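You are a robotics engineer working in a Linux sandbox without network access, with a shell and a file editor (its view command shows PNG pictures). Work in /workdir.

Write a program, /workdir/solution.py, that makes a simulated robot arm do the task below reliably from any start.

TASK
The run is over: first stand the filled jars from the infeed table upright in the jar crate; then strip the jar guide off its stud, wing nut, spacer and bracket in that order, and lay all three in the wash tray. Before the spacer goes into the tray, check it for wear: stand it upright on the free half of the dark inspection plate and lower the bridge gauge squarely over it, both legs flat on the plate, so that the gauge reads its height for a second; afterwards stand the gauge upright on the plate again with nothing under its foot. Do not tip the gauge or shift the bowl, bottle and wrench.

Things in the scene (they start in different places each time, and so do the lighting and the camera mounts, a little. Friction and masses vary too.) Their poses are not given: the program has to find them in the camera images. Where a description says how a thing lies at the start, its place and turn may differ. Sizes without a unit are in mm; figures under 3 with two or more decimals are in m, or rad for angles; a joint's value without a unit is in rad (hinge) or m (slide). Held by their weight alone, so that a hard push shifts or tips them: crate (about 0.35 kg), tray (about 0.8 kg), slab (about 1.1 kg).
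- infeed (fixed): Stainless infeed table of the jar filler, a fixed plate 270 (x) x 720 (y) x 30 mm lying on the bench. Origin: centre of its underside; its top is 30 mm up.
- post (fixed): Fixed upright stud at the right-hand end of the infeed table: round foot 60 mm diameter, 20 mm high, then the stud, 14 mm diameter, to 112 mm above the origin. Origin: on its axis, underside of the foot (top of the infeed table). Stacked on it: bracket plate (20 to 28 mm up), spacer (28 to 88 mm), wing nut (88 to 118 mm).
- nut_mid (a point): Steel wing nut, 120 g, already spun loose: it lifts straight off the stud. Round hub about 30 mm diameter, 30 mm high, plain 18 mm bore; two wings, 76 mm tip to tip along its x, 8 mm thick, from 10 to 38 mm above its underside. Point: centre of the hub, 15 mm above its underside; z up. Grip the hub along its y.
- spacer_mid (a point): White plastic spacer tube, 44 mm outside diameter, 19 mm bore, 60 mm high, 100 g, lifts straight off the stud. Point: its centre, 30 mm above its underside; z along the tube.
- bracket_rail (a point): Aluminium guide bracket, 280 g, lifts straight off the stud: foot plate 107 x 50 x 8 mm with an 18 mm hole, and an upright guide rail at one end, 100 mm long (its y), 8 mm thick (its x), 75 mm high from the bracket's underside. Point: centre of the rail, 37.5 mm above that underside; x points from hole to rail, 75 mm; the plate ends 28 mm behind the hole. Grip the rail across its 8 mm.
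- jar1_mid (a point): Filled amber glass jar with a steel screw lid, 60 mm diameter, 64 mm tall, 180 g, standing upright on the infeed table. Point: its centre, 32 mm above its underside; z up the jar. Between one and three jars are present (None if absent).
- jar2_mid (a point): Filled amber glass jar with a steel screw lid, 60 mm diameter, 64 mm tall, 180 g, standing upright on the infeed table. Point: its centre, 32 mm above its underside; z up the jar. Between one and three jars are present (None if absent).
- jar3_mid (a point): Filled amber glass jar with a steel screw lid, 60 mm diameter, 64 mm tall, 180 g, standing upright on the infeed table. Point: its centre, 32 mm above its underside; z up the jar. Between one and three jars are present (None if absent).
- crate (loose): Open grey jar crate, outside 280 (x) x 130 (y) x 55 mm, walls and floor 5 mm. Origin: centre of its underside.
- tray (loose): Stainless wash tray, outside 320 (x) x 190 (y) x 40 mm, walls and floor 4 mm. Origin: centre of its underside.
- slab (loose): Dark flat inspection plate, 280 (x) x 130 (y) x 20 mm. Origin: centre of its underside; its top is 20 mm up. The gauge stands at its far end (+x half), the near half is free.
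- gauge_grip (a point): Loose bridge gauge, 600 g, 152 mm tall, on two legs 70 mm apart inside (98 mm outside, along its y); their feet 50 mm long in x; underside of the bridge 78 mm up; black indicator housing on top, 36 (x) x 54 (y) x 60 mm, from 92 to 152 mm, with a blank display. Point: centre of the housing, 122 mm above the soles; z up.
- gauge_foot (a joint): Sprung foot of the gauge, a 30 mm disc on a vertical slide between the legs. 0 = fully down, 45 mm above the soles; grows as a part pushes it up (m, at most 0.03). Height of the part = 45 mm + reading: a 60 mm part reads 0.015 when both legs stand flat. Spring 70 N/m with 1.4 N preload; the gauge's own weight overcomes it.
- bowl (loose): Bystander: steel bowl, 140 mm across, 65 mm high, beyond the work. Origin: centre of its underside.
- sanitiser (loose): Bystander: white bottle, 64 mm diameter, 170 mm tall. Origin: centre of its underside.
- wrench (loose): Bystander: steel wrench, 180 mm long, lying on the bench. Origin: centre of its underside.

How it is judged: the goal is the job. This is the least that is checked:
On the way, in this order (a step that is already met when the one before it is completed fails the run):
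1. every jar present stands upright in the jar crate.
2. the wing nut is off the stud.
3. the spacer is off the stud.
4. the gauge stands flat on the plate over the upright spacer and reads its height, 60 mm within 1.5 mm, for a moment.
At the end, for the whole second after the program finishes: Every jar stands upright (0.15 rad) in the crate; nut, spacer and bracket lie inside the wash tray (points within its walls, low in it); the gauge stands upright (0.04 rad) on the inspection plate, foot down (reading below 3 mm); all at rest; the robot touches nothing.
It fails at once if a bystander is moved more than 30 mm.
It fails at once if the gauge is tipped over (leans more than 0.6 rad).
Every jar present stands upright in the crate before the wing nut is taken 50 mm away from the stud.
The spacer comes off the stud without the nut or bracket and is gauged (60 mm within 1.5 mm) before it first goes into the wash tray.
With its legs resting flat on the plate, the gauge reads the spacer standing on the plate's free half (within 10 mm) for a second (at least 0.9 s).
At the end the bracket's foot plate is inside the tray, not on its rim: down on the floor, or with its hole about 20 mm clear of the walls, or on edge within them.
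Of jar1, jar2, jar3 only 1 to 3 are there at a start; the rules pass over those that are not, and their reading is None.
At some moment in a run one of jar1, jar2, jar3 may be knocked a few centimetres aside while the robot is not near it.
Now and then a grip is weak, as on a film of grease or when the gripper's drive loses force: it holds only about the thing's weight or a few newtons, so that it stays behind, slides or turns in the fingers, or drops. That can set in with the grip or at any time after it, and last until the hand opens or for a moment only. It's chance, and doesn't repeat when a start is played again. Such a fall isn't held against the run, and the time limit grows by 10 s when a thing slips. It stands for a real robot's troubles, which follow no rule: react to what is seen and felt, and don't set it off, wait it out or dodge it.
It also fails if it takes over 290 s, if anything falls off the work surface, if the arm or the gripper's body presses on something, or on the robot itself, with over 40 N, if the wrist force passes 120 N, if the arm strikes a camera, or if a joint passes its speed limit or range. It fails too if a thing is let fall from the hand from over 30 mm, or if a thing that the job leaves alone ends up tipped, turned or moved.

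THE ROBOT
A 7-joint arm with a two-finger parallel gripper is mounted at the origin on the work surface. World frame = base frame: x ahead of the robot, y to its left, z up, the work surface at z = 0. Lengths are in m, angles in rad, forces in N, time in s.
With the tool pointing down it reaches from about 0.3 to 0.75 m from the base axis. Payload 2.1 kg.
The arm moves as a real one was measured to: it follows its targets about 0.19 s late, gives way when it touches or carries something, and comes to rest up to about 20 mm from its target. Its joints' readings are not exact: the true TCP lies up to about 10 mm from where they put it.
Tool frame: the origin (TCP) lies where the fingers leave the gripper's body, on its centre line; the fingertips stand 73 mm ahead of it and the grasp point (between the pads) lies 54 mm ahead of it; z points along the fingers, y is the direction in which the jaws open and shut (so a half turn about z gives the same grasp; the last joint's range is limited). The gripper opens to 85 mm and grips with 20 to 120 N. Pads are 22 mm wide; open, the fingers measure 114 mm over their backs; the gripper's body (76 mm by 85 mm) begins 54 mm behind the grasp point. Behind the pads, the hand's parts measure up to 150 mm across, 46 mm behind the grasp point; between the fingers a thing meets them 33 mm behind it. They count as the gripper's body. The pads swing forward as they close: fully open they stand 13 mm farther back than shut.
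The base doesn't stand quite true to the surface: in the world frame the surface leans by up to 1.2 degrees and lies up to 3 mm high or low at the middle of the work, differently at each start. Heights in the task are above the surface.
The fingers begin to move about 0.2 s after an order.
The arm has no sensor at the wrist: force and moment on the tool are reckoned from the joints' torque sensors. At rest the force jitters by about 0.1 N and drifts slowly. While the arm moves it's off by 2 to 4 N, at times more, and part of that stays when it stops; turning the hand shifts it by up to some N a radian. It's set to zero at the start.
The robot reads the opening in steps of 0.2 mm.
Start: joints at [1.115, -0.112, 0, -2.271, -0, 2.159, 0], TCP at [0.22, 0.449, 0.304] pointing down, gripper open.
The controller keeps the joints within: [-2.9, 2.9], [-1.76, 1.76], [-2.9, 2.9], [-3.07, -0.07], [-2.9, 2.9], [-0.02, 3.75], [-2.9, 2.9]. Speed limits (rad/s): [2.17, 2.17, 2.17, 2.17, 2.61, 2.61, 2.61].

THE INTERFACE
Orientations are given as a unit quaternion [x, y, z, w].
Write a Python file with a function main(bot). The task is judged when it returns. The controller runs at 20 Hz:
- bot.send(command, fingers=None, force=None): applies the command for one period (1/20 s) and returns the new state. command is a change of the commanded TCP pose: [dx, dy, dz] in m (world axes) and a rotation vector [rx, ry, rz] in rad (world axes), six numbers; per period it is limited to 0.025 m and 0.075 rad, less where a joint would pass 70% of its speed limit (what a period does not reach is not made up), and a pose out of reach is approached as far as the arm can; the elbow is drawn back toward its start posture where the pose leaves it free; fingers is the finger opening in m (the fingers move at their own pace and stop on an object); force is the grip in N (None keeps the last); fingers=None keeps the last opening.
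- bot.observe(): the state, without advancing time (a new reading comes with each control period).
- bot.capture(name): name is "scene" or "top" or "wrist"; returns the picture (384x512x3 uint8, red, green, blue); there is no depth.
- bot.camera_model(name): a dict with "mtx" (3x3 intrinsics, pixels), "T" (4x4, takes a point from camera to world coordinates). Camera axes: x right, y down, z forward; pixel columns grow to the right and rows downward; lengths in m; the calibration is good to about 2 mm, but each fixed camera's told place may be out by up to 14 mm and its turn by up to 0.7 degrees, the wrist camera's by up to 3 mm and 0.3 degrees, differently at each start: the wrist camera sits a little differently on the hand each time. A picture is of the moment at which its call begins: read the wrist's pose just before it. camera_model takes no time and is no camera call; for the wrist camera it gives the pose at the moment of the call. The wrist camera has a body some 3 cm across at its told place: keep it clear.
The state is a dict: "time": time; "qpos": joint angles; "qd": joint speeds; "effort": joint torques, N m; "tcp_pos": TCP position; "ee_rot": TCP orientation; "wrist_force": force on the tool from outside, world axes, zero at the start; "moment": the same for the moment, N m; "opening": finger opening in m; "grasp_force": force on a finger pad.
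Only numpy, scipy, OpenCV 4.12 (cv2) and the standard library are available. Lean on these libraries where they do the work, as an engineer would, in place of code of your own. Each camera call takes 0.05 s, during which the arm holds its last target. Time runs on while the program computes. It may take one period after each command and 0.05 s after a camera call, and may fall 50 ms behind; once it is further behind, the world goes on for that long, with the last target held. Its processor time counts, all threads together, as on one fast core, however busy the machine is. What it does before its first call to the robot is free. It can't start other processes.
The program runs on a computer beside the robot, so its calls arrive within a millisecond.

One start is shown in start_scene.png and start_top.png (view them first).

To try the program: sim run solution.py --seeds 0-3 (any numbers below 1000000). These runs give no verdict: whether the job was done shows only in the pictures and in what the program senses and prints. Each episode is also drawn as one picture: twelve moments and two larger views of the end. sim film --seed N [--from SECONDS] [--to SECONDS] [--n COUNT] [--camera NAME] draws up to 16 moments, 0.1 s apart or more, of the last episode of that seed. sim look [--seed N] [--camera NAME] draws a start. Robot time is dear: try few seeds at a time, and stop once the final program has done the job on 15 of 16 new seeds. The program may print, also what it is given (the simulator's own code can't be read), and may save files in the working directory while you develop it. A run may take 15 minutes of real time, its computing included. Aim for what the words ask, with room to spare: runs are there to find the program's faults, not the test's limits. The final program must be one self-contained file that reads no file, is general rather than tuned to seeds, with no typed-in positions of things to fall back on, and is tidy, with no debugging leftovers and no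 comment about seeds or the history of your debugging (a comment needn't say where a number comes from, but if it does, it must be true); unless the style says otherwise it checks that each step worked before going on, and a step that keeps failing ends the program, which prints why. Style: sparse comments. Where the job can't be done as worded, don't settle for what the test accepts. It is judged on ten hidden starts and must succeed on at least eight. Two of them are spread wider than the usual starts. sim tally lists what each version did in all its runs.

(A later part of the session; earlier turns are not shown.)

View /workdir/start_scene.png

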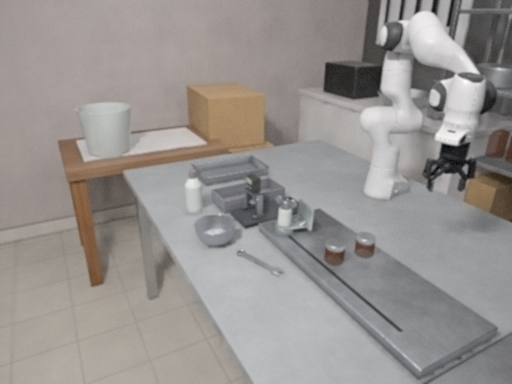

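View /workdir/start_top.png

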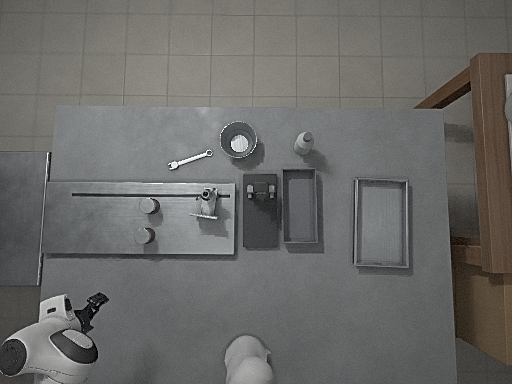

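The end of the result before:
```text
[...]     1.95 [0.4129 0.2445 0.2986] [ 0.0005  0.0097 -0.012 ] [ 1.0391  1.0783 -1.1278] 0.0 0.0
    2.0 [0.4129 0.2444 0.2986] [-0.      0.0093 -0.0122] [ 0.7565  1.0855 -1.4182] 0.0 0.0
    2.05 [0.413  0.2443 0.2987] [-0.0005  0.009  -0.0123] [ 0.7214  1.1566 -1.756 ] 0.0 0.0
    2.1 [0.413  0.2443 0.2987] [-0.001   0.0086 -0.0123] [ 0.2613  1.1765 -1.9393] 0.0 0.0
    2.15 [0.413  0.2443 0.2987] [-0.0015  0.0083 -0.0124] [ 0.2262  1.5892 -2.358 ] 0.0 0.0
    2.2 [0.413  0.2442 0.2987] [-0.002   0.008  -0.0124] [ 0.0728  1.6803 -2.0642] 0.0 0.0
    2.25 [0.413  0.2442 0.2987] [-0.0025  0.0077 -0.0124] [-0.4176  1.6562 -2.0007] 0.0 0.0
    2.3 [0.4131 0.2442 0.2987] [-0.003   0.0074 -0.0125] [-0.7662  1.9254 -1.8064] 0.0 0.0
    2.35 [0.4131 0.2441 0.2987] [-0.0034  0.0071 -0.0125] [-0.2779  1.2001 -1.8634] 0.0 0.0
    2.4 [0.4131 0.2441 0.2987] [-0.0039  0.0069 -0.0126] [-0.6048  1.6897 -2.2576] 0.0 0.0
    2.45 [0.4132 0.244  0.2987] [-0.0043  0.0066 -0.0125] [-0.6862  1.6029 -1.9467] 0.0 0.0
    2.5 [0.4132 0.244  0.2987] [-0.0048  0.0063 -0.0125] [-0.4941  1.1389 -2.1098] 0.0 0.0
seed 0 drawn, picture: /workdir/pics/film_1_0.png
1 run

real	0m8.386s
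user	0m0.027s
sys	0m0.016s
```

```bash
cd /workdir; cat > dev/p1.py <<'E'
import numpy as np, pickle, time, os
from scipy.spatial.transform import Rotation as Rot
np.set_printoptions(precision=4,suppress=True,linewidth=200)
def down(yaw): return Rot.from_euler('z',yaw)*Rot.from_euler('x',np.pi)
class Arm:
    def __init__(s,bot):
        s.bot=bot; s.st=bot.observe(); s.p=s.pos.copy(); s.r=s.rot; s.hist=[(s.p,s.r)]*5; s.log=[]
    pos=property(lambda s:np.array(s.st['tcp_pos'])); rot=property(lambda s:Rot.from_quat(s.st['ee_rot']))
    def step(s,p,r,k=0.1):
        hp,hr=s.hist[-4]
        c=np.r_[p-s.p+k*(hp-s.pos),(r*s.r.inv()).as_rotvec()+k*(hr*s.rot.inv()).as_rotvec()]
        s.st=s.bot.send(c); s.p,s.r=p,r; s.hist=s.hist[1:]+[(p,r)]
        s.log.append(np.r_[s.st['time'],p,s.pos,(r*s.rot.inv()).as_rotvec(),s.st['wrist_force'],c])
    def move(s,p,yaw,v=0.3,n=30):
        p0,r0=s.p,s.r; d=(down(yaw)*r0.inv()).as_rotvec(); p=np.array(p)
        T=max(1.6*np.linalg.norm(p-p0)/v,1.6*np.linalg.norm(d)/1.2,0.6)
        N=int(T*20)
        for i in range(1,N+1):
            u=.5-.5*np.cos(np.pi*i/N); s.step(p0+u*(p-p0),Rot.from_rotvec(u*d)*r0)
        for i in range(n): s.step(s.p,s.r)
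def main(bot):
    a=Arm(bot); V=[]
    def snap(n):
        m=bot.camera_model(n); st=bot.observe(); V.append(dict(name=n,img=bot.capture(n),K=m['mtx'],T=m['T'],st=st))
    snap('top');snap('scene');snap('wrist')
    for p,y in [((.5,.3,.33),0),((.5,.1,.33),0),((.55,.1,.26),0),((.52,-.15,.33),0),((.47,-.42,.33),0)]:
        a.move(p,y); snap('wrist')
    pickle.dump((V,np.array(a.log)),open('data/s_%d.pkl'%(V[0]['K'][0,0]*1000),'wb'))
    print(int(V[0]['K'][0,0]*1000))
E
time sim run dev/p1.py --seeds 0-2; python3 -c "
import pickle,glob,cv2,numpy as np
np.set_printoptions(precision=1,suppress=True,linewidth=200)
rows=[]
for f in sorted(glob.glob('data/s_*')):
    V,L=pickle.load(open(f,'rb')); rows.append(np.vstack([v['img'][:,:,::-1] for v in V[3:]]))
cv2.imwrite('m.png',np.hstack(rows))
for l in L[::2]: print('%.2f'%l[0],l[1:4]*1e3,(l[4:7]-l[1:4])*1e3,l[7:10]*1e3,l[10:13])
"
```

View /workdir/m.png

```text
seed 0: ran (15.3 s)
  peaks (forces smoothed over 0.04 s; joint_speed as a share of its limit): {'wrist_N': 1.64, 'joint_speed': 0.27}
  printed:
    321600
seed 1: ran (15.3 s)
  peaks (forces smoothed over 0.04 s; joint_speed as a share of its limit): {'wrist_N': 1.62, 'joint_speed': 0.27}
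  printed:
    321600
seed 2: ran (15.3 s)
  peaks (forces smoothed over 0.04 s; joint_speed as a share of its limit): {'wrist_N': 1.64, 'joint_speed': 0.27}
  printed:
    321600
seed 0 drawn, picture: /workdir/pics/film_4_0.png
seed 1 drawn, picture: /workdir/pics/film_4_1.png
seed 2 drawn, picture: /workdir/pics/film_4_2.png
3 run
0.20 [219.8 446.7 300.3] [-0.6  0.3 -0.1] [ 0.  -0.  -2.5] [-0.1 -0.1 -0.2]
0.30 [224.8 444.1 300.8] [-5.7  3.  -0.6] [  0.1  -0.1 -22.5] [-0.3  0.1  0. ]
0.40 [234.8 438.9 301.8] [-14.4   7.6  -1.7] [  0.2  -0.5 -58.8] [-0.6  1.2  0.1]
0.50 [249.2 431.3 303.4] [-23.7  12.6  -3.2] [  0.2  -1.3 -96.4] [-1.8  1.4  0.4]
0.60 [267.6 421.7 305.3] [-31.6  16.7  -5.2] [  -0.2   -2.7 -128.9] [-0.8  1.7 -1.2]
0.70 [289.4 410.3 307.6] [-37.7  19.3  -7.4] [  -0.9   -4.6 -154.7] [-2.1  0.6 -1.6]
0.80 [313.6 397.6 310.2] [-42.   20.6  -9.1] [  -3.6   -5.4 -173.1] [-1.8  0.6 -1. ]
0.90 [339.6 384.  313. ] [-44.5  21.1  -8.8] [  -9.8   -2.7 -184.3] [-1.4  1.7  0.3]
1.00 [366.3 370.  315.8] [-45.6  20.3  -6.9] [ -15.2    2.1 -188.5] [-2.6 -0.2  0.6]
1.10 [392.7 356.2 318.6] [-45.7  18.8  -4.7] [ -17.1    5.5 -185.7] [-1.7  0.2 -1.1]
1.20 [417.9 343.  321.3] [-44.4  16.8  -2.7] [ -16.7    7.3 -175.9] [-2.3  0.4  0.2]
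1.30 [441.  330.9 323.7] [-41.3  14.5  -1.4] [ -13.4    8.4 -159.9] [-2.9  0.7  1.3]
1.40 [461.2 320.3 325.9] [-36.3  11.8  -0.8] [  -7.5    9.3 -138.3] [-2.3 -0.8 -0.3]
1.50 [477.7 311.7 327.6] [-29.4   8.8  -0.7] [   0.4   10.  -111.9] [-2.7  0.5 -0.6]
1.60 [489.9 305.3 328.9] [-21.    5.4  -0.9] [  9.1  10.5 -81.3] [-2.8  0.   0. ]
1.70 [497.5 301.3 329.7] [-11.5   2.1  -1.2] [ 16.5  10.4 -47.5] [-3.1 -0.1 -0. ]
1.80 [500. 300. 330.] [-1.6 -0.7 -1.5] [ 19.4   8.2 -11. ] [-3.9  0.9 -0.5]
1.90 [500. 300. 330.] [ 6.2 -2.3 -1.8] [19.7  5.5 16.6] [-2.  -0.6  0.1]
2.00 [500. 300. 330.] [ 9.6 -1.9 -2.1] [18.9  3.  27.7] [-3.1  0.6  1.4]
2.10 [500. 300. 330.] [ 9.9 -0.4 -2.1] [17.1  1.2 29.4] [-3.2  0.1 -0.6]
2.20 [500. 300. 330.] [ 8.9  1.5 -2. ] [14.9 -0.  26.9] [-2.9 -0.8 -1.2]
2.30 [500. 300. 330.] [ 7.9  3.2 -2.1] [13.4 -1.2 24.3] [-2.9  0.7 -0.3]
2.40 [500. 300. 330.] [ 7.3  4.2 -2.2] [12.4 -2.  22.5] [-2.6  0.8 -0.4]
2.50 [500. 300. 330.] [ 7.   4.6 -2.3] [11.6 -2.7 21.7] [-3.2  0.7 -0.6]
2.60 [500. 300. 330.] [ 6.9  4.7 -2.2] [10.7 -3.  21.5] [-3.1  0.7 -1.2]
2.70 [500. 300. 330.] [ 6.9  4.7 -1.6] [ 9.2 -2.7 21.5] [-3.4  0.9 -0.8]
2.80 [500. 300. 330.] [ 6.7  4.6 -0.6] [ 7.4 -2.  21.5] [-3.2  1.4 -1.5]
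2.90 [500. 300. 330.] [5.8 4.1 0.2] [ 5.9 -2.3 20.1] [-3.6  1.  -1.1]
3.00 [500. 300. 330.] [4.4 3.3 0.7] [ 4.7 -3.2 17.1] [-3.1  0.5 -0.6]
3.10 [500. 300. 330.] [2.9 2.3 1. ] [ 3.9 -4.6 13.5] [-3.1  1.4 -0.2]
3.20 [500. 300. 330.] [1.5 1.3 1.1] [ 3.3 -6.1 10.1] [-1.7  1.1  0.2]
3.30 [500. 300. 330.] [0.2 0.5 1.1] [ 2.8 -7.5  7.1] [-2.6  0.3 -0. ]
3.45 [500.  295.6 330. ] [-1.1  4.1  1. ] [ 2.4 -9.2  4. ] [-2.6  1.8  0.5]
3.55 [500.  282.6 330. ] [-1.6 15.8  0.8] [  2.4 -10.4   2.4] [-0.7  3.4 -0.6]
3.65 [500.  262.3 330. ] [-1.6 30.9  0.2] [  3.  -13.2   0.8] [-3.7  2.6  0. ]
3.75 [500.  236.5 330. ] [-1.  44.7 -0.4] [  3.2 -17.6  -0. ] [-2.6  3.6 -1.1]
3.85 [500.  207.5 330. ] [ 0.8 53.8 -0.6] [  1.4 -20.5   0.8] [-2.2  2.7  0.2]
3.95 [500.  177.7 330. ] [ 3.3 56.1 -0.2] [ -2.7 -21.9   3.7] [-3.7  2.4 -0.9]
4.05 [500. 150. 330.] [ 5.1 51.3  0.5] [ -7.8 -21.8   7.2] [-2.7  1.7  0.1]
4.15 [500.  126.7 330. ] [ 5.4 40.5  1.5] [-10.8 -19.4   9.8] [-2.6  1.3  0.4]
4.25 [500.  109.9 330. ] [ 3.9 26.2  2.2] [-13.  -15.8  10.8] [-3.5  0.3  0.2]
4.35 [500.  101.1 330. ] [ 0.9 10.5  2.6] [-14.7 -11.9  10. ] [-3.8  0.9 -0.9]
4.45 [500. 100. 330.] [-2.4 -3.9  2.6] [-15.9  -7.9   7.6] [-2.7 -1.3 -0.4]
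4.55 [500. 100. 330.] [ -5.2 -10.    2.3] [-16.4  -4.3   4.4] [-2.5  1.5 -0.4]
4.65 [500. 100. 330.] [-6.8 -9.6  1.6] [-15.8  -1.6  -0.1] [-2.9 -0.4  0.6]
4.75 [500. 100. 330.] [-7.5 -6.1  0.9] [-14.2   0.4  -7.8] [-2.   0.5  0.6]
4.85 [500. 100. 330.] [-8.  -2.8  0.9] [-12.6   2.2 -15.1] [-1.8 -1.1  1.3]
4.95 [500. 100. 330.] [-8.2 -0.8  1.2] [-11.2   3.9 -19.3] [-2.5 -1.4 -0.3]
5.05 [500. 100. 330.] [-8.1 -0.3  1.3] [-10.1   5.  -20.6] [-2.8 -1.   0.2]
5.15 [500. 100. 330.] [-7.9 -0.7  1.3] [ -9.1   5.6 -19.9] [-2.5 -0.   1.2]
5.25 [500. 100. 330.] [-7.6 -1.3  0.8] [ -7.9   5.6 -18.6] [-3.   1.1  0.7]
5.35 [500. 100. 330.] [-7.2 -1.8 -0.1] [ -6.6   5.  -17.4] [-3.   0.4  0.9]
5.45 [500. 100. 330.] [-6.5 -1.9 -0.9] [ -5.    4.1 -15.1] [-3.9 -0.5  1.3]
5.55 [500. 100. 330.] [-5.3 -1.7 -1.2] [ -3.4   4.1 -12.3] [-3.2  0.6  0.4]
5.65 [500. 100. 330.] [-3.7 -1.3 -1.2] [-2.   4.7 -9.5] [-4.9  0.4 -0.5]
5.75 [500. 100. 330.] [-2.2 -0.8 -1.1] [-0.8  5.5 -7.1] [-3.7  0.   0.8]
5.85 [500. 100. 330.] [-0.9 -0.5 -1. ] [ 0.3  6.3 -5.1] [-4.3 -0.5  0. ]
6.00 [500.9 100.  328.8] [-0.2 -0.2  0.3] [ 1.5  7.3 -2.9] [-6.   0.1  0.2]
6.10 [507.3 100.  319.7] [-6.  -0.2  9.2] [ 2.2  7.4 -2.2] [-4.6  0.8  0.3]
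6.20 [518.5 100.  304.1] [-16.   -0.5  23.1] [ 3.8  5.4 -1. ] [-6.   1.5  1.3]
6.30 [531.5 100.  285.9] [-24.2  -1.2  34.7] [6.  7.2 2. ] [-4.7  1.3  1.4]
6.40 [542.7 100.  270.3] [-26.7  -2.   37.7] [10.3  9.9  6.4] [-4.8  1.1  2.2]
6.50 [549.1 100.  261.2] [-22.   -2.7  29.2] [17.   9.5 11. ] [-3.6  0.1  1.5]
6.60 [550. 100. 260.] [-11.7  -2.8  11.9] [22.9  4.7 15. ] [-2.6  0.5  0.1]
6.70 [550. 100. 260.] [-3.  -2.3 -2.7] [25.3 -2.8 15.9] [-4.2 -0.3  0.1]
6.80 [550. 100. 260.] [  2.6  -1.4 -10.5] [24.4 -8.2 14.5] [-1.8  0.9 -0.5]
6.90 [550. 100. 260.] [  6.1  -0.5 -11.9] [20.6 -8.6 12.2] [-3.   0.4 -1. ]
7.00 [550. 100. 260.] [ 8.3  0.3 -9.8] [15.3 -4.4  9.5] [-1.9  0.1  0.3]
7.10 [550. 100. 260.] [ 9.9  0.9 -7.8] [10.8 -0.6  7.1] [-4.2 -0.5 -0.5]
7.20 [550. 100. 260.] [10.5  1.2 -6.7] [7.6 1.1 4.9] [-4.4 -0.7 -1. ]
7.30 [550. 100. 260.] [10.6  1.4 -5.5] [5.1 2.8 3.2] [-4.3 -0.2 -1.4]
7.40 [550. 100. 260.] [10.8  1.6 -3.7] [2.9 5.5 1.9] [-3.1 -0.2 -0.8]
7.50 [550. 100. 260.] [11.   1.7 -1.9] [1.2 8.4 1. ] [-4.1  1.1 -0.5]
7.60 [550. 100. 260.] [10.5  1.7 -0.5] [-0.1 10.2  0.4] [-2.9  0.8 -1. ]
7.70 [550. 100. 260.] [9.1 1.6 0.1] [-0.9 10.2  0.1] [-1.6  0.4 -0.5]
7.80 [550. 100. 260.] [7.2 1.3 0.3] [-1.5  9.1 -0. ] [-1.6  0.5  0.5]
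7.90 [550. 100. 260.] [5.3 1.  0.3] [-1.9  7.7 -0.1] [-1.7  0.1 -0.3]
8.00 [550. 100. 260.] [3.6 0.8 0.2] [-2.3  6.2 -0.1] [-0.7 -0.1  0.6]
8.15 [549.9  99.2 260.2] [ 1.6  1.3 -0.1] [-2.7  4.1 -0.1] [-1.5  1.4  1. ]
8.25 [549.1  92.5 262.1] [ 1.6  7.7 -1.9] [-2.9  3.2  0. ] [-2.2  1.8  0.2]
8.35 [547.5  79.4 265.8] [ 2.4 18.7 -5.2] [-2.8  1.7 -0.2] [-3.   1.  -0.2]
8.45 [545.3  60.8 271. ] [ 3.9 31.  -9. ] [-2.9 -0.4 -0.8] [-2.4  3.  -1.3]
8.55 [542.5  37.5 277.5] [  5.8  41.5 -12.3] [-3.3 -2.6 -0.8] [-3.   2.8  0.6]
8.65 [539.3  10.9 285. ] [  7.7  48.  -14.4] [-3.7 -4.2  0.7] [-2.1  1.9 -0.9]
8.75 [535.9 -17.7 293. ] [  9.   50.1 -15. ] [-4.7 -5.   3.3] [-3.1  2.9 -0.4]
8.85 [532.4 -46.7 301.1] [  9.1  48.5 -14.2] [-6.8 -4.7  6.3] [-2.4  2.7  0. ]
8.95 [529.1 -74.5 308.9] [  7.9  44.3 -12.4] [-9.8 -3.4  8.8] [-3.2  2.  -0.6]
9.05 [526.  -99.6 315.9] [  5.1  38.5 -10.4] [-13.3  -0.8  10.2] [-1.5  1.5  1.1]
9.15 [ 523.5 -120.8  321.8] [ 1.  31.6 -8.8] [-16.4   2.1  10.3] [-1.7 -0.1  0.6]
9.25 [ 521.6 -136.7  326.3] [-3.4 23.7 -7.1] [-17.3   4.3   8.8] [-3.5  0.9 -0.2]
9.35 [ 520.4 -146.6  329.1] [-6.4 14.7 -4.5] [-16.2   5.9   6.4] [-3.3  0.8 -0. ]
9.45 [ 520. -150.  330.] [-8.1  4.9 -1.1] [-14.1   7.1   3.7] [-2.3 -0.  -0. ]
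9.55 [ 520. -150.  330.] [-8.8 -2.1  2.2] [-12.    8.2   1.3] [-2.7  1.5 -0.1]
9.65 [ 520. -150.  330.] [-8.5 -4.   4.1] [-10.1   8.8  -0.7] [-2.7  0.8  0.4]
9.75 [ 520. -150.  330.] [-7.6 -2.7  4.9] [-8.3  8.6 -4.7] [-4.  1.  1.]
9.85 [ 520. -150.  330.] [-6.1 -0.7  4.6] [-6.6  7.6 -9.9] [-4.3 -0.3 -0.3]
9.95 [ 520. -150.  330.] [-4.5  0.7  3.6] [ -5.1   5.6 -13.7] [-4.  -0.6 -0.7]
10.05 [ 520. -150.  330.] [-3.2  1.1  2.3] [ -3.9   3.3 -15.5] [-2.8  0.1  0.8]
10.15 [ 520. -150.  330.] [-2.1  0.9  1.1] [ -3.    1.2 -15.7] [-2.5  0.1  1.3]
10.25 [ 520. -150.  330.] [-1.2  0.3  0.3] [ -2.4  -0.1 -15.1] [-3.1  0.1 -0.2]
10.35 [ 520. -150.  330.] [-0.5 -0.3 -0.2] [ -1.9  -0.8 -14.4] [-3.4  0.   0.7]
10.45 [ 520. -150.  330.] [-0.1 -0.7 -0.3] [ -1.5  -1.  -13.9] [-2.8  1.   1.2]
10.55 [ 520. -150.  330.] [ 0.2 -0.9 -0.3] [ -1.2  -0.9 -13.6] [-2.8  1.5  0.8]
10.65 [ 520. -150.  330.] [ 0.3 -0.9 -0.2] [ -1.   -0.6 -12.3] [-2.8  1.3  0.6]
10.75 [ 520. -150.  330.] [ 0.4 -0.8 -0.1] [ -0.9  -0.5 -10.2] [-2.6  0.7  0.4]
10.85 [ 520. -150.  330.] [ 0.5 -0.6 -0.1] [-0.8 -0.5 -7.9] [-2.4  1.1  0.5]
10.95 [ 520. -150.  330.] [ 0.5 -0.4 -0.1] [-0.7 -0.5 -5.7] [-2.5  0.8  0.1]
11.10 [ 519.4 -153.2  330. ] [ 1.2  2.9 -0.1] [-0.5 -0.5 -3.3] [-2.2  1.2 -0.1]
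11.20 [ 517.7 -162.5  330. ] [ 2.7 11.5 -0.1] [-0.2 -0.6 -2. ] [-2.6  0.8  0.3]
11.30 [ 514.9 -177.5  330. ] [ 4.5 22.9  0. ] [ 1.4 -0.9  3.9] [-1.9  1.7 -0.8]
11.40 [ 511.2 -197.6  330. ] [ 6.2 34.3  0.3] [ 4.2 -0.8 14.6] [-3.1  1.9  0.5]
11.50 [ 506.7 -221.8  330. ] [ 7.7 44.   0.7] [ 6.   0.1 19.6] [-2.5  2.9  0.3]
11.60 [ 501.7 -248.9  330. ] [ 8.4 49.8  1.1] [ 7.8  1.5 20.6] [-3.3  2.8 -1.2]
11.70 [ 496.4 -277.7  330. ] [ 7.8 51.4  1.3] [10.7  1.9 19.3] [-3.2  2.5 -0.4]
11.80 [ 491.  -306.8  330. ] [ 6.2 49.9  1.5] [15.   0.4 16.6] [-3.2  1.2 -0.8]
11.90 [ 485.7 -335.   330. ] [ 3.9 46.2  1.6] [20.4 -3.1 12.8] [-3.2  1.   0.3]
12.00 [ 481.  -360.8  330. ] [ 1.8 41.3  1.6] [22.3 -6.1  9.6] [-2.2  0.3 -0.2]
12.10 [ 476.9 -383.   330. ] [ 0.4 35.5  1.4] [19.8 -7.3  7. ] [-2.5  0.9 -1.3]
12.20 [ 473.6 -400.7  330. ] [-0.3 28.2  1. ] [15.7 -7.8  4.8] [-3.2  1.1  0.2]
12.30 [ 471.3 -412.9  330. ] [-0.7 19.2  0.3] [11.4 -8.   2.8] [-2.2  0.6  1.4]
12.40 [ 470.1 -419.2  330. ] [-0.9  8.6 -0.6] [ 7.9 -8.6  1.2] [-2.7  0.6  0.5]
12.50 [ 470. -420.  330.] [-1.1 -2.7 -1.5] [ 5.5 -9.7  0.1] [-3.4  1.   0.9]
12.60 [ 470. -420.  330.] [-0.1 -8.9 -2.3] [  4.  -10.6  -1. ] [-3.9  1.3  0.7]
12.70 [ 470. -420.  330.] [ 2.2 -9.8 -2.7] [  2.7 -10.6  -3.2] [-4.1  1.2  0.5]
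12.80 [ 470. -420.  330.] [ 4.6 -8.  -2.4] [ 1.  -8.9 -7.9] [-4.1  0.4 -0.6]
12.90 [ 470. -420.  330.] [ 6.5 -6.2 -2.3] [ -0.5  -7.1 -11.9] [-2.3  0.6 -0.7]
13.00 [ 470. -420.  330.] [ 7.4 -5.2 -2.6] [ -2.4  -6.  -14.1] [-2.9 -1.5  0.2]
13.10 [ 470. -420.  330.] [ 7.6 -5.  -2.8] [ -4.1  -4.9 -14.4] [-3.3 -0.7  0.3]
13.20 [ 470. -420.  330.] [ 7.3 -5.3 -2.8] [ -5.5  -3.7 -13.8] [-4.2 -0.9  0.6]
13.30 [ 470. -420.  330.] [ 7.  -5.7 -2.3] [ -6.3  -1.8 -13. ] [-3.2  0.6  0.4]
13.40 [ 470. -420.  330.] [ 6.7 -5.8 -1.1] [ -6.7   0.8 -12.4] [-2.6 -0.8  0.4]
13.50 [ 470. -420.  330.] [ 6.  -5.3 -0.1] [ -7.8   3.  -12.3] [-2.5  0.8  0.7]
13.60 [ 470. -420.  330.] [ 5.  -4.2  0.6] [ -9.8   4.3 -11.3] [-2.2 -0.3 -0.6]
13.70 [ 470. -420.  330.] [ 3.9 -2.7  1. ] [-12.2   5.1  -9.1] [-2.4  0.1 -1.3]
13.80 [ 470. -420.  330.] [ 2.8 -1.1  1.2] [-14.8   5.4  -6.5] [-1.1 -0.4 -1.7]
13.90 [ 470. -420.  330.] [1.8 0.4 1.2] [-17.2   5.5  -3.9] [-3.1  0.6 -1.5]

real	0m25.026s
user	0m0.033s
sys	0m0.018s
```

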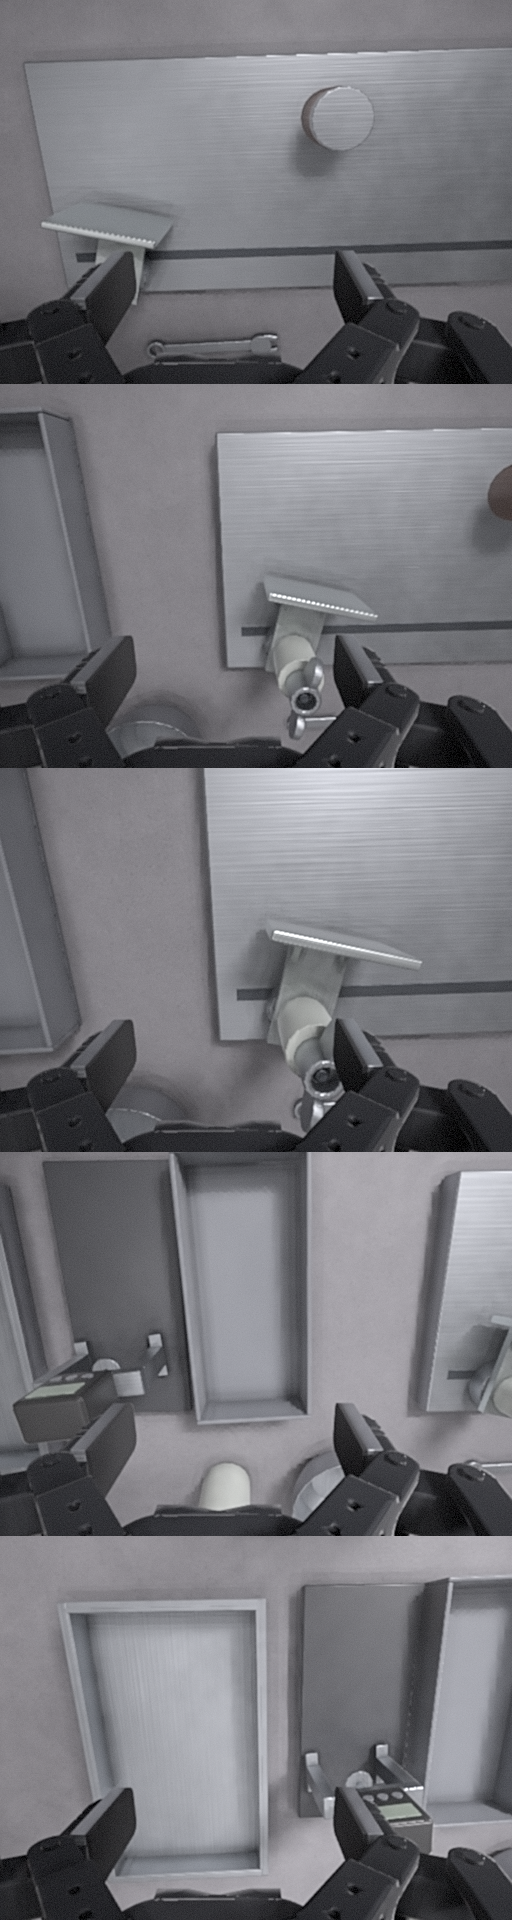

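```bash
cd /workdir; cat > dev/p2.py <<'E'
import numpy as np, pickle
def main(bot):
    V=[]
    for n in ('top','scene','wrist'):
        m=bot.camera_model(n); st=bot.observe(); V.append(dict(name=n,img=bot.capture(n),K=m['mtx'],T=m['T'],st=st))
    V[0]['more']=[bot.capture('top') for i in range(2)]
    k=int(abs(V[0]['T'][:3].sum())*1e8)
    pickle.dump(V,open('data/t_%d.pkl'%k,'wb')); print('KEY',k)
E
sim run dev/p2.py --seeds 0-19 > o.txt; python3 - <<'E'
import re,os
t=open('/workdir/o.txt').read()
for s,k in re.findall(r'seed (\d+): ran.*?KEY (\d+)',t,re.S): os.rename(f'/workdir/data/t_{k}.pkl',f'/workdir/data/top{s}.pkl')
E
cat > dev/p3.py <<'E'
import numpy as np, pickle
from scipy.spatial.transform import Rotation as Rot
def down(yaw): return Rot.from_euler('z',yaw)*Rot.from_euler('x',np.pi)
def main(bot):
    st=bot.observe(); P=np.array(st['tcp_pos']); R=Rot.from_quat(st['ee_rot']); L=[]
    for p,y,v in [((.5,.3,.33),0,.3),((.5,.3,.22),0,.1),((.5,.3,.33),0,.1),((.65,.1,.36),0,.2),((.65,.1,.28),0,.05),((.65,.1,.36),1.,.1),((.5,-.45,.33),0,.3),((.5,-.45,.18),0,.1),((.5,-.45,.33),0,.1),((.4,-.1,.33),-.5,.2),((.6,-.1,.33),-.5,.1),((.4,-.1,.33),-.5,.1)]:
        p0,r0=P,R; d=(down(y)*r0.inv()).as_rotvec(); p=np.array(p)
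        N=int(20*max(1.6*np.linalg.norm(p-p0)/v,1.6*np.linalg.norm(d)/1.0,0.6))
        for i in range(1,N+16):
            u=.5-.5*np.cos(np.pi*min(1,i/N)); pn,rn=p0+u*(p-p0),Rot.from_rotvec(u*d)*r0
            st=bot.send(np.r_[pn-P,(rn*R.inv()).as_rotvec()]); P,R=pn,rn; L.append((P,R.as_quat(),st))
    pickle.dump(L,open('data/ident.pkl','wb'))
E
sim run dev/p3.py --seeds 1; ls data
```

```text
seed 1: ran (38.7 s)
  peaks (forces smoothed over 0.04 s; joint_speed as a share of its limit): {'wrist_N': 0.89, 'joint_speed': 0.36}
seed 1 drawn, picture: /workdir/pics/film_25_1.png
1 run
ident.pkl
s_321600.pkl
top0.pkl
top1.pkl
top10.pkl
top11.pkl
top12.pkl
top13.pkl
top14.pkl
top15.pkl
top16.pkl
top17.pkl
top18.pkl
top19.pkl
top2.pkl
top3.pkl
top4.pkl
top5.pkl
top6.pkl
top7.pkl
top8.pkl
top9.pkl
```

```bash
cd /workdir; cat > dev/ident.py <<'E'
import numpy as np,pickle,cv2
from scipy.spatial.transform import Rotation as Rot
np.set_printoptions(precision=4,suppress=True,linewidth=200)
DH=[(0,.333,0),(0,0,-1),(0,.316,1),(.0825,0,1),(-.0825,.384,-1),(0,0,1),(.088,0,1)]
def fk(q):
    T=np.eye(4);F=[]
    for (a,d,al),t in zip(DH,q):
        ca,sa=(1,0) if al==0 else (0,al); c,s=np.cos(t),np.sin(t)
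        T=T@np.array([[c,-s,0,a],[s*ca,c*ca,-sa,-d*sa],[s*sa,c*sa,ca,d*ca],[0,0,0,1]]);F.append(T)
    return np.array(F)
def jac(q,p):
    F=fk(q); z=F[:,:3,2]; return np.c_[np.cross(z,p-F[:,:3,3]),z].T
def plot(rows,f,W=1500,h=170):
    im=np.full((h*len(rows),W,3),255,np.uint8)
    for i,(ys,sc) in enumerate(rows):
        cv2.line(im,(0,h*i+h//2),(W,h*i+h//2),(200,200,200));cv2.line(im,(0,h*i),(W,h*i),(0,0,0))
        cv2.putText(im,'+-%g'%sc,(2,h*i+14),0,.45,(0,0,0))
        for y,c in zip(ys,[(0,0,255),(0,160,0),(255,0,0),(0,0,0)]):
            cv2.polylines(im,[np.c_[np.linspace(0,W,len(y)),h*i+h/2-np.clip(y/sc,-1,1)*h/2].astype(np.int32)],False,c,1,cv2.LINE_AA)
    cv2.imwrite(f,im)
if __name__=='__main__':
    L=pickle.load(open('data/ident.pkl','rb'))
    for i in (0,200,500):
        s=L[i][2];F=fk(s['qpos'])[-1];print(np.linalg.inv(F)@np.r_[s['tcp_pos'],1],Rot.from_matrix(F[:3,:3].T@Rot.from_quat(s['ee_rot']).as_matrix()).as_rotvec())
    E=[];
    for i,(P,R,s) in enumerate(L):
        P,R,_=L[max(0,i-3)]
        e=np.r_[P-s['tcp_pos'],(Rot.from_quat(R)*Rot.from_quat(s['ee_rot']).inv()).as_rotvec()]
        E.append(np.linalg.pinv(jac(s['qpos'],s['tcp_pos']))@e)
    E=np.array(E);qd=np.array([l[2]['qd'] for l in L]);q=np.array([l[2]['qpos'] for l in L]);print(q[::40])
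    plot([([E[:,j],qd[:,j]*.1],.05) for j in range(7)],'m.png')
E
python3 dev/ident.py
```

View /workdir/m.png

```text
[-0.     -0.      0.2078  1.    ] [ 0. -0. -0.]
[-0.     -0.      0.2078  1.    ] [ 0. -0.  0.]
[ 0.     -0.      0.2078  1.    ] [0. 0. 0.]
[[ 1.115  -0.1094 -0.     -2.2766  0.      2.1591  0.    ]
 [ 0.7425  0.0938 -0.2089 -1.968   0.0011  2.0727  0.5154]
 [ 0.6428  0.2162 -0.1052 -2.0498  0.0017  2.2517  0.5219]
 [ 0.5979  0.1735 -0.059  -2.0206  0.0018  2.2018  0.5257]
 [ 0.5505  0.1138 -0.0406 -1.9404  0.0018  2.0632  0.5191]
 [ 0.2569  0.3086 -0.1145 -1.5942  0.0168  1.9126  0.153 ]
 [ 0.2065  0.3576 -0.0585 -1.6512  0.0168  1.9968  0.153 ]
 [ 0.1763  0.3751 -0.0229 -1.6844  0.0138  2.0498  0.0685]
 [ 0.102   0.3299  0.0607 -1.57   -0.0064  1.9067 -0.8224]
 [-0.3085  0.1926 -0.2237 -1.8048  0.0357  1.9812 -0.8224]
 [-0.5966  0.3746 -0.1602 -1.581   0.0789  1.9574 -0.7862]
 [-0.6708  0.5304 -0.0692 -1.7092  0.0586  2.225  -0.7757]
 [-0.6977  0.4634 -0.0384 -1.6783  0.0356  2.151  -0.7613]
 [-0.7098  0.388  -0.026  -1.5613  0.0258  1.9574 -0.7543]
 [-0.5404 -0.1999  0.1173 -2.2953  0.0204  2.0693 -0.0864]
 [-0.3779 -0.3979  0.1277 -2.4843  0.0581  2.0738  0.2022]
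 [-0.2782  0.0432  0.1049 -2.0289  0.007   2.0892  0.3132]
 [-0.222   0.1653  0.0589 -1.8705 -0.0006  2.0457  0.3285]
 [-0.2205 -0.2858  0.0021 -2.3848 -0.0006  2.0734  0.2967]]
```

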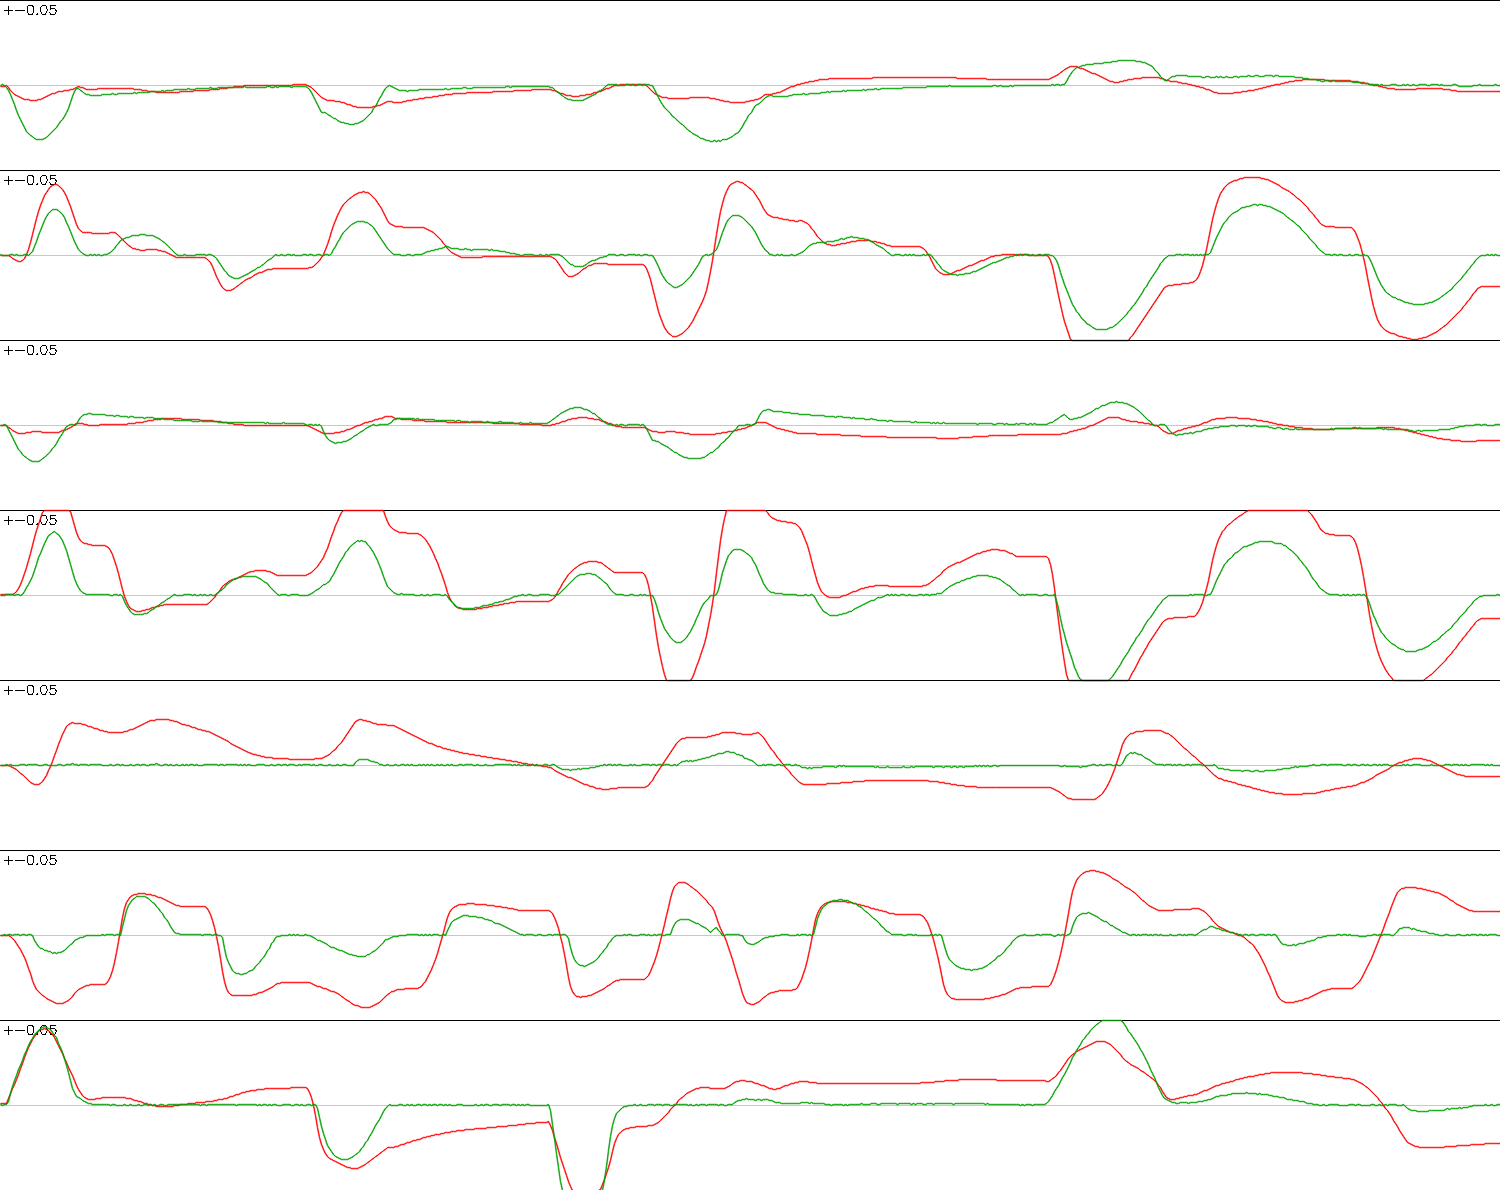

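```bash
cd /workdir; cat > dev/ident2.py <<'E'
from ident import *
from scipy.optimize import least_squares
L=pickle.load(open('data/ident.pkl','rb'))
qd=np.array([l[2]['qd'] for l in L]);q=np.array([l[2]['qpos'] for l in L])
Js=np.array([jac(l[2]['qpos'],l[2]['tcp_pos']) for l in L]);Jp=np.linalg.pinv(Js)
N=np.array([np.linalg.svd(J)[2][-1] for J in Js])
def err(d): return np.array([np.r_[L[max(0,i-d)][0]-s['tcp_pos'],(Rot.from_quat(L[max(0,i-d)][1])*Rot.from_quat(s['ee_rot']).inv()).as_rotvec()] for i,(_,_,s) in enumerate(L)])
Es=[err(d) for d in range(4)]
qdd=np.gradient(qd,.05,axis=0)
Kq=np.diag([40,30,50,25,35,25,10.]);Dq=np.diag([4,6,5,5,3,2,1.])
def tau(x):
    kx,kr,dx,dr,dq,dl=x[:6]
    e=Es[1]+(dl-1)*(Es[2]-Es[0])/2
    K=Js.transpose(0,2,1)@np.diag([kx]*3+[kr]*3)@Js+Kq;D=Js.transpose(0,2,1)@np.diag([dx]*3+[dr]*3)@Js+Dq*dq
    M=Js.transpose(0,2,1)@np.diag([x[6]]*3+[0]*3)@Js+np.diag([x[7]]*4+[.05]*3)
    return (K@Jp@e[...,None]-D@qd[...,None]-M@qdd[...,None])[...,0]
def res(x): return ((tau(x)-x[8:15]*np.sign(qd)-x[15:22])*(abs(qd)>.02)).ravel()
r=least_squares(res,np.r_[400,15,37,2,1,1,2,.5,[.5]*7,[0]*7],x_scale='jac');print(r.x,np.std(r.fun))
t=tau(r.x);plot([([t[:,j],qd[:,j]*3],2) for j in range(7)],'m.png')
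E
PYTHONPATH=dev python3 dev/ident2.py
```

View /workdir/m.png

```text
Traceback (most recent call last):
  File "/workdir/dev/ident2.py", line 1, in <module>
    from ident import *
  File "/workdir/dev/ident.py", line 1, in <module>
    import numpy as np,pickle,cv2
ModuleNotFoundError: No module named 'cv2'
```

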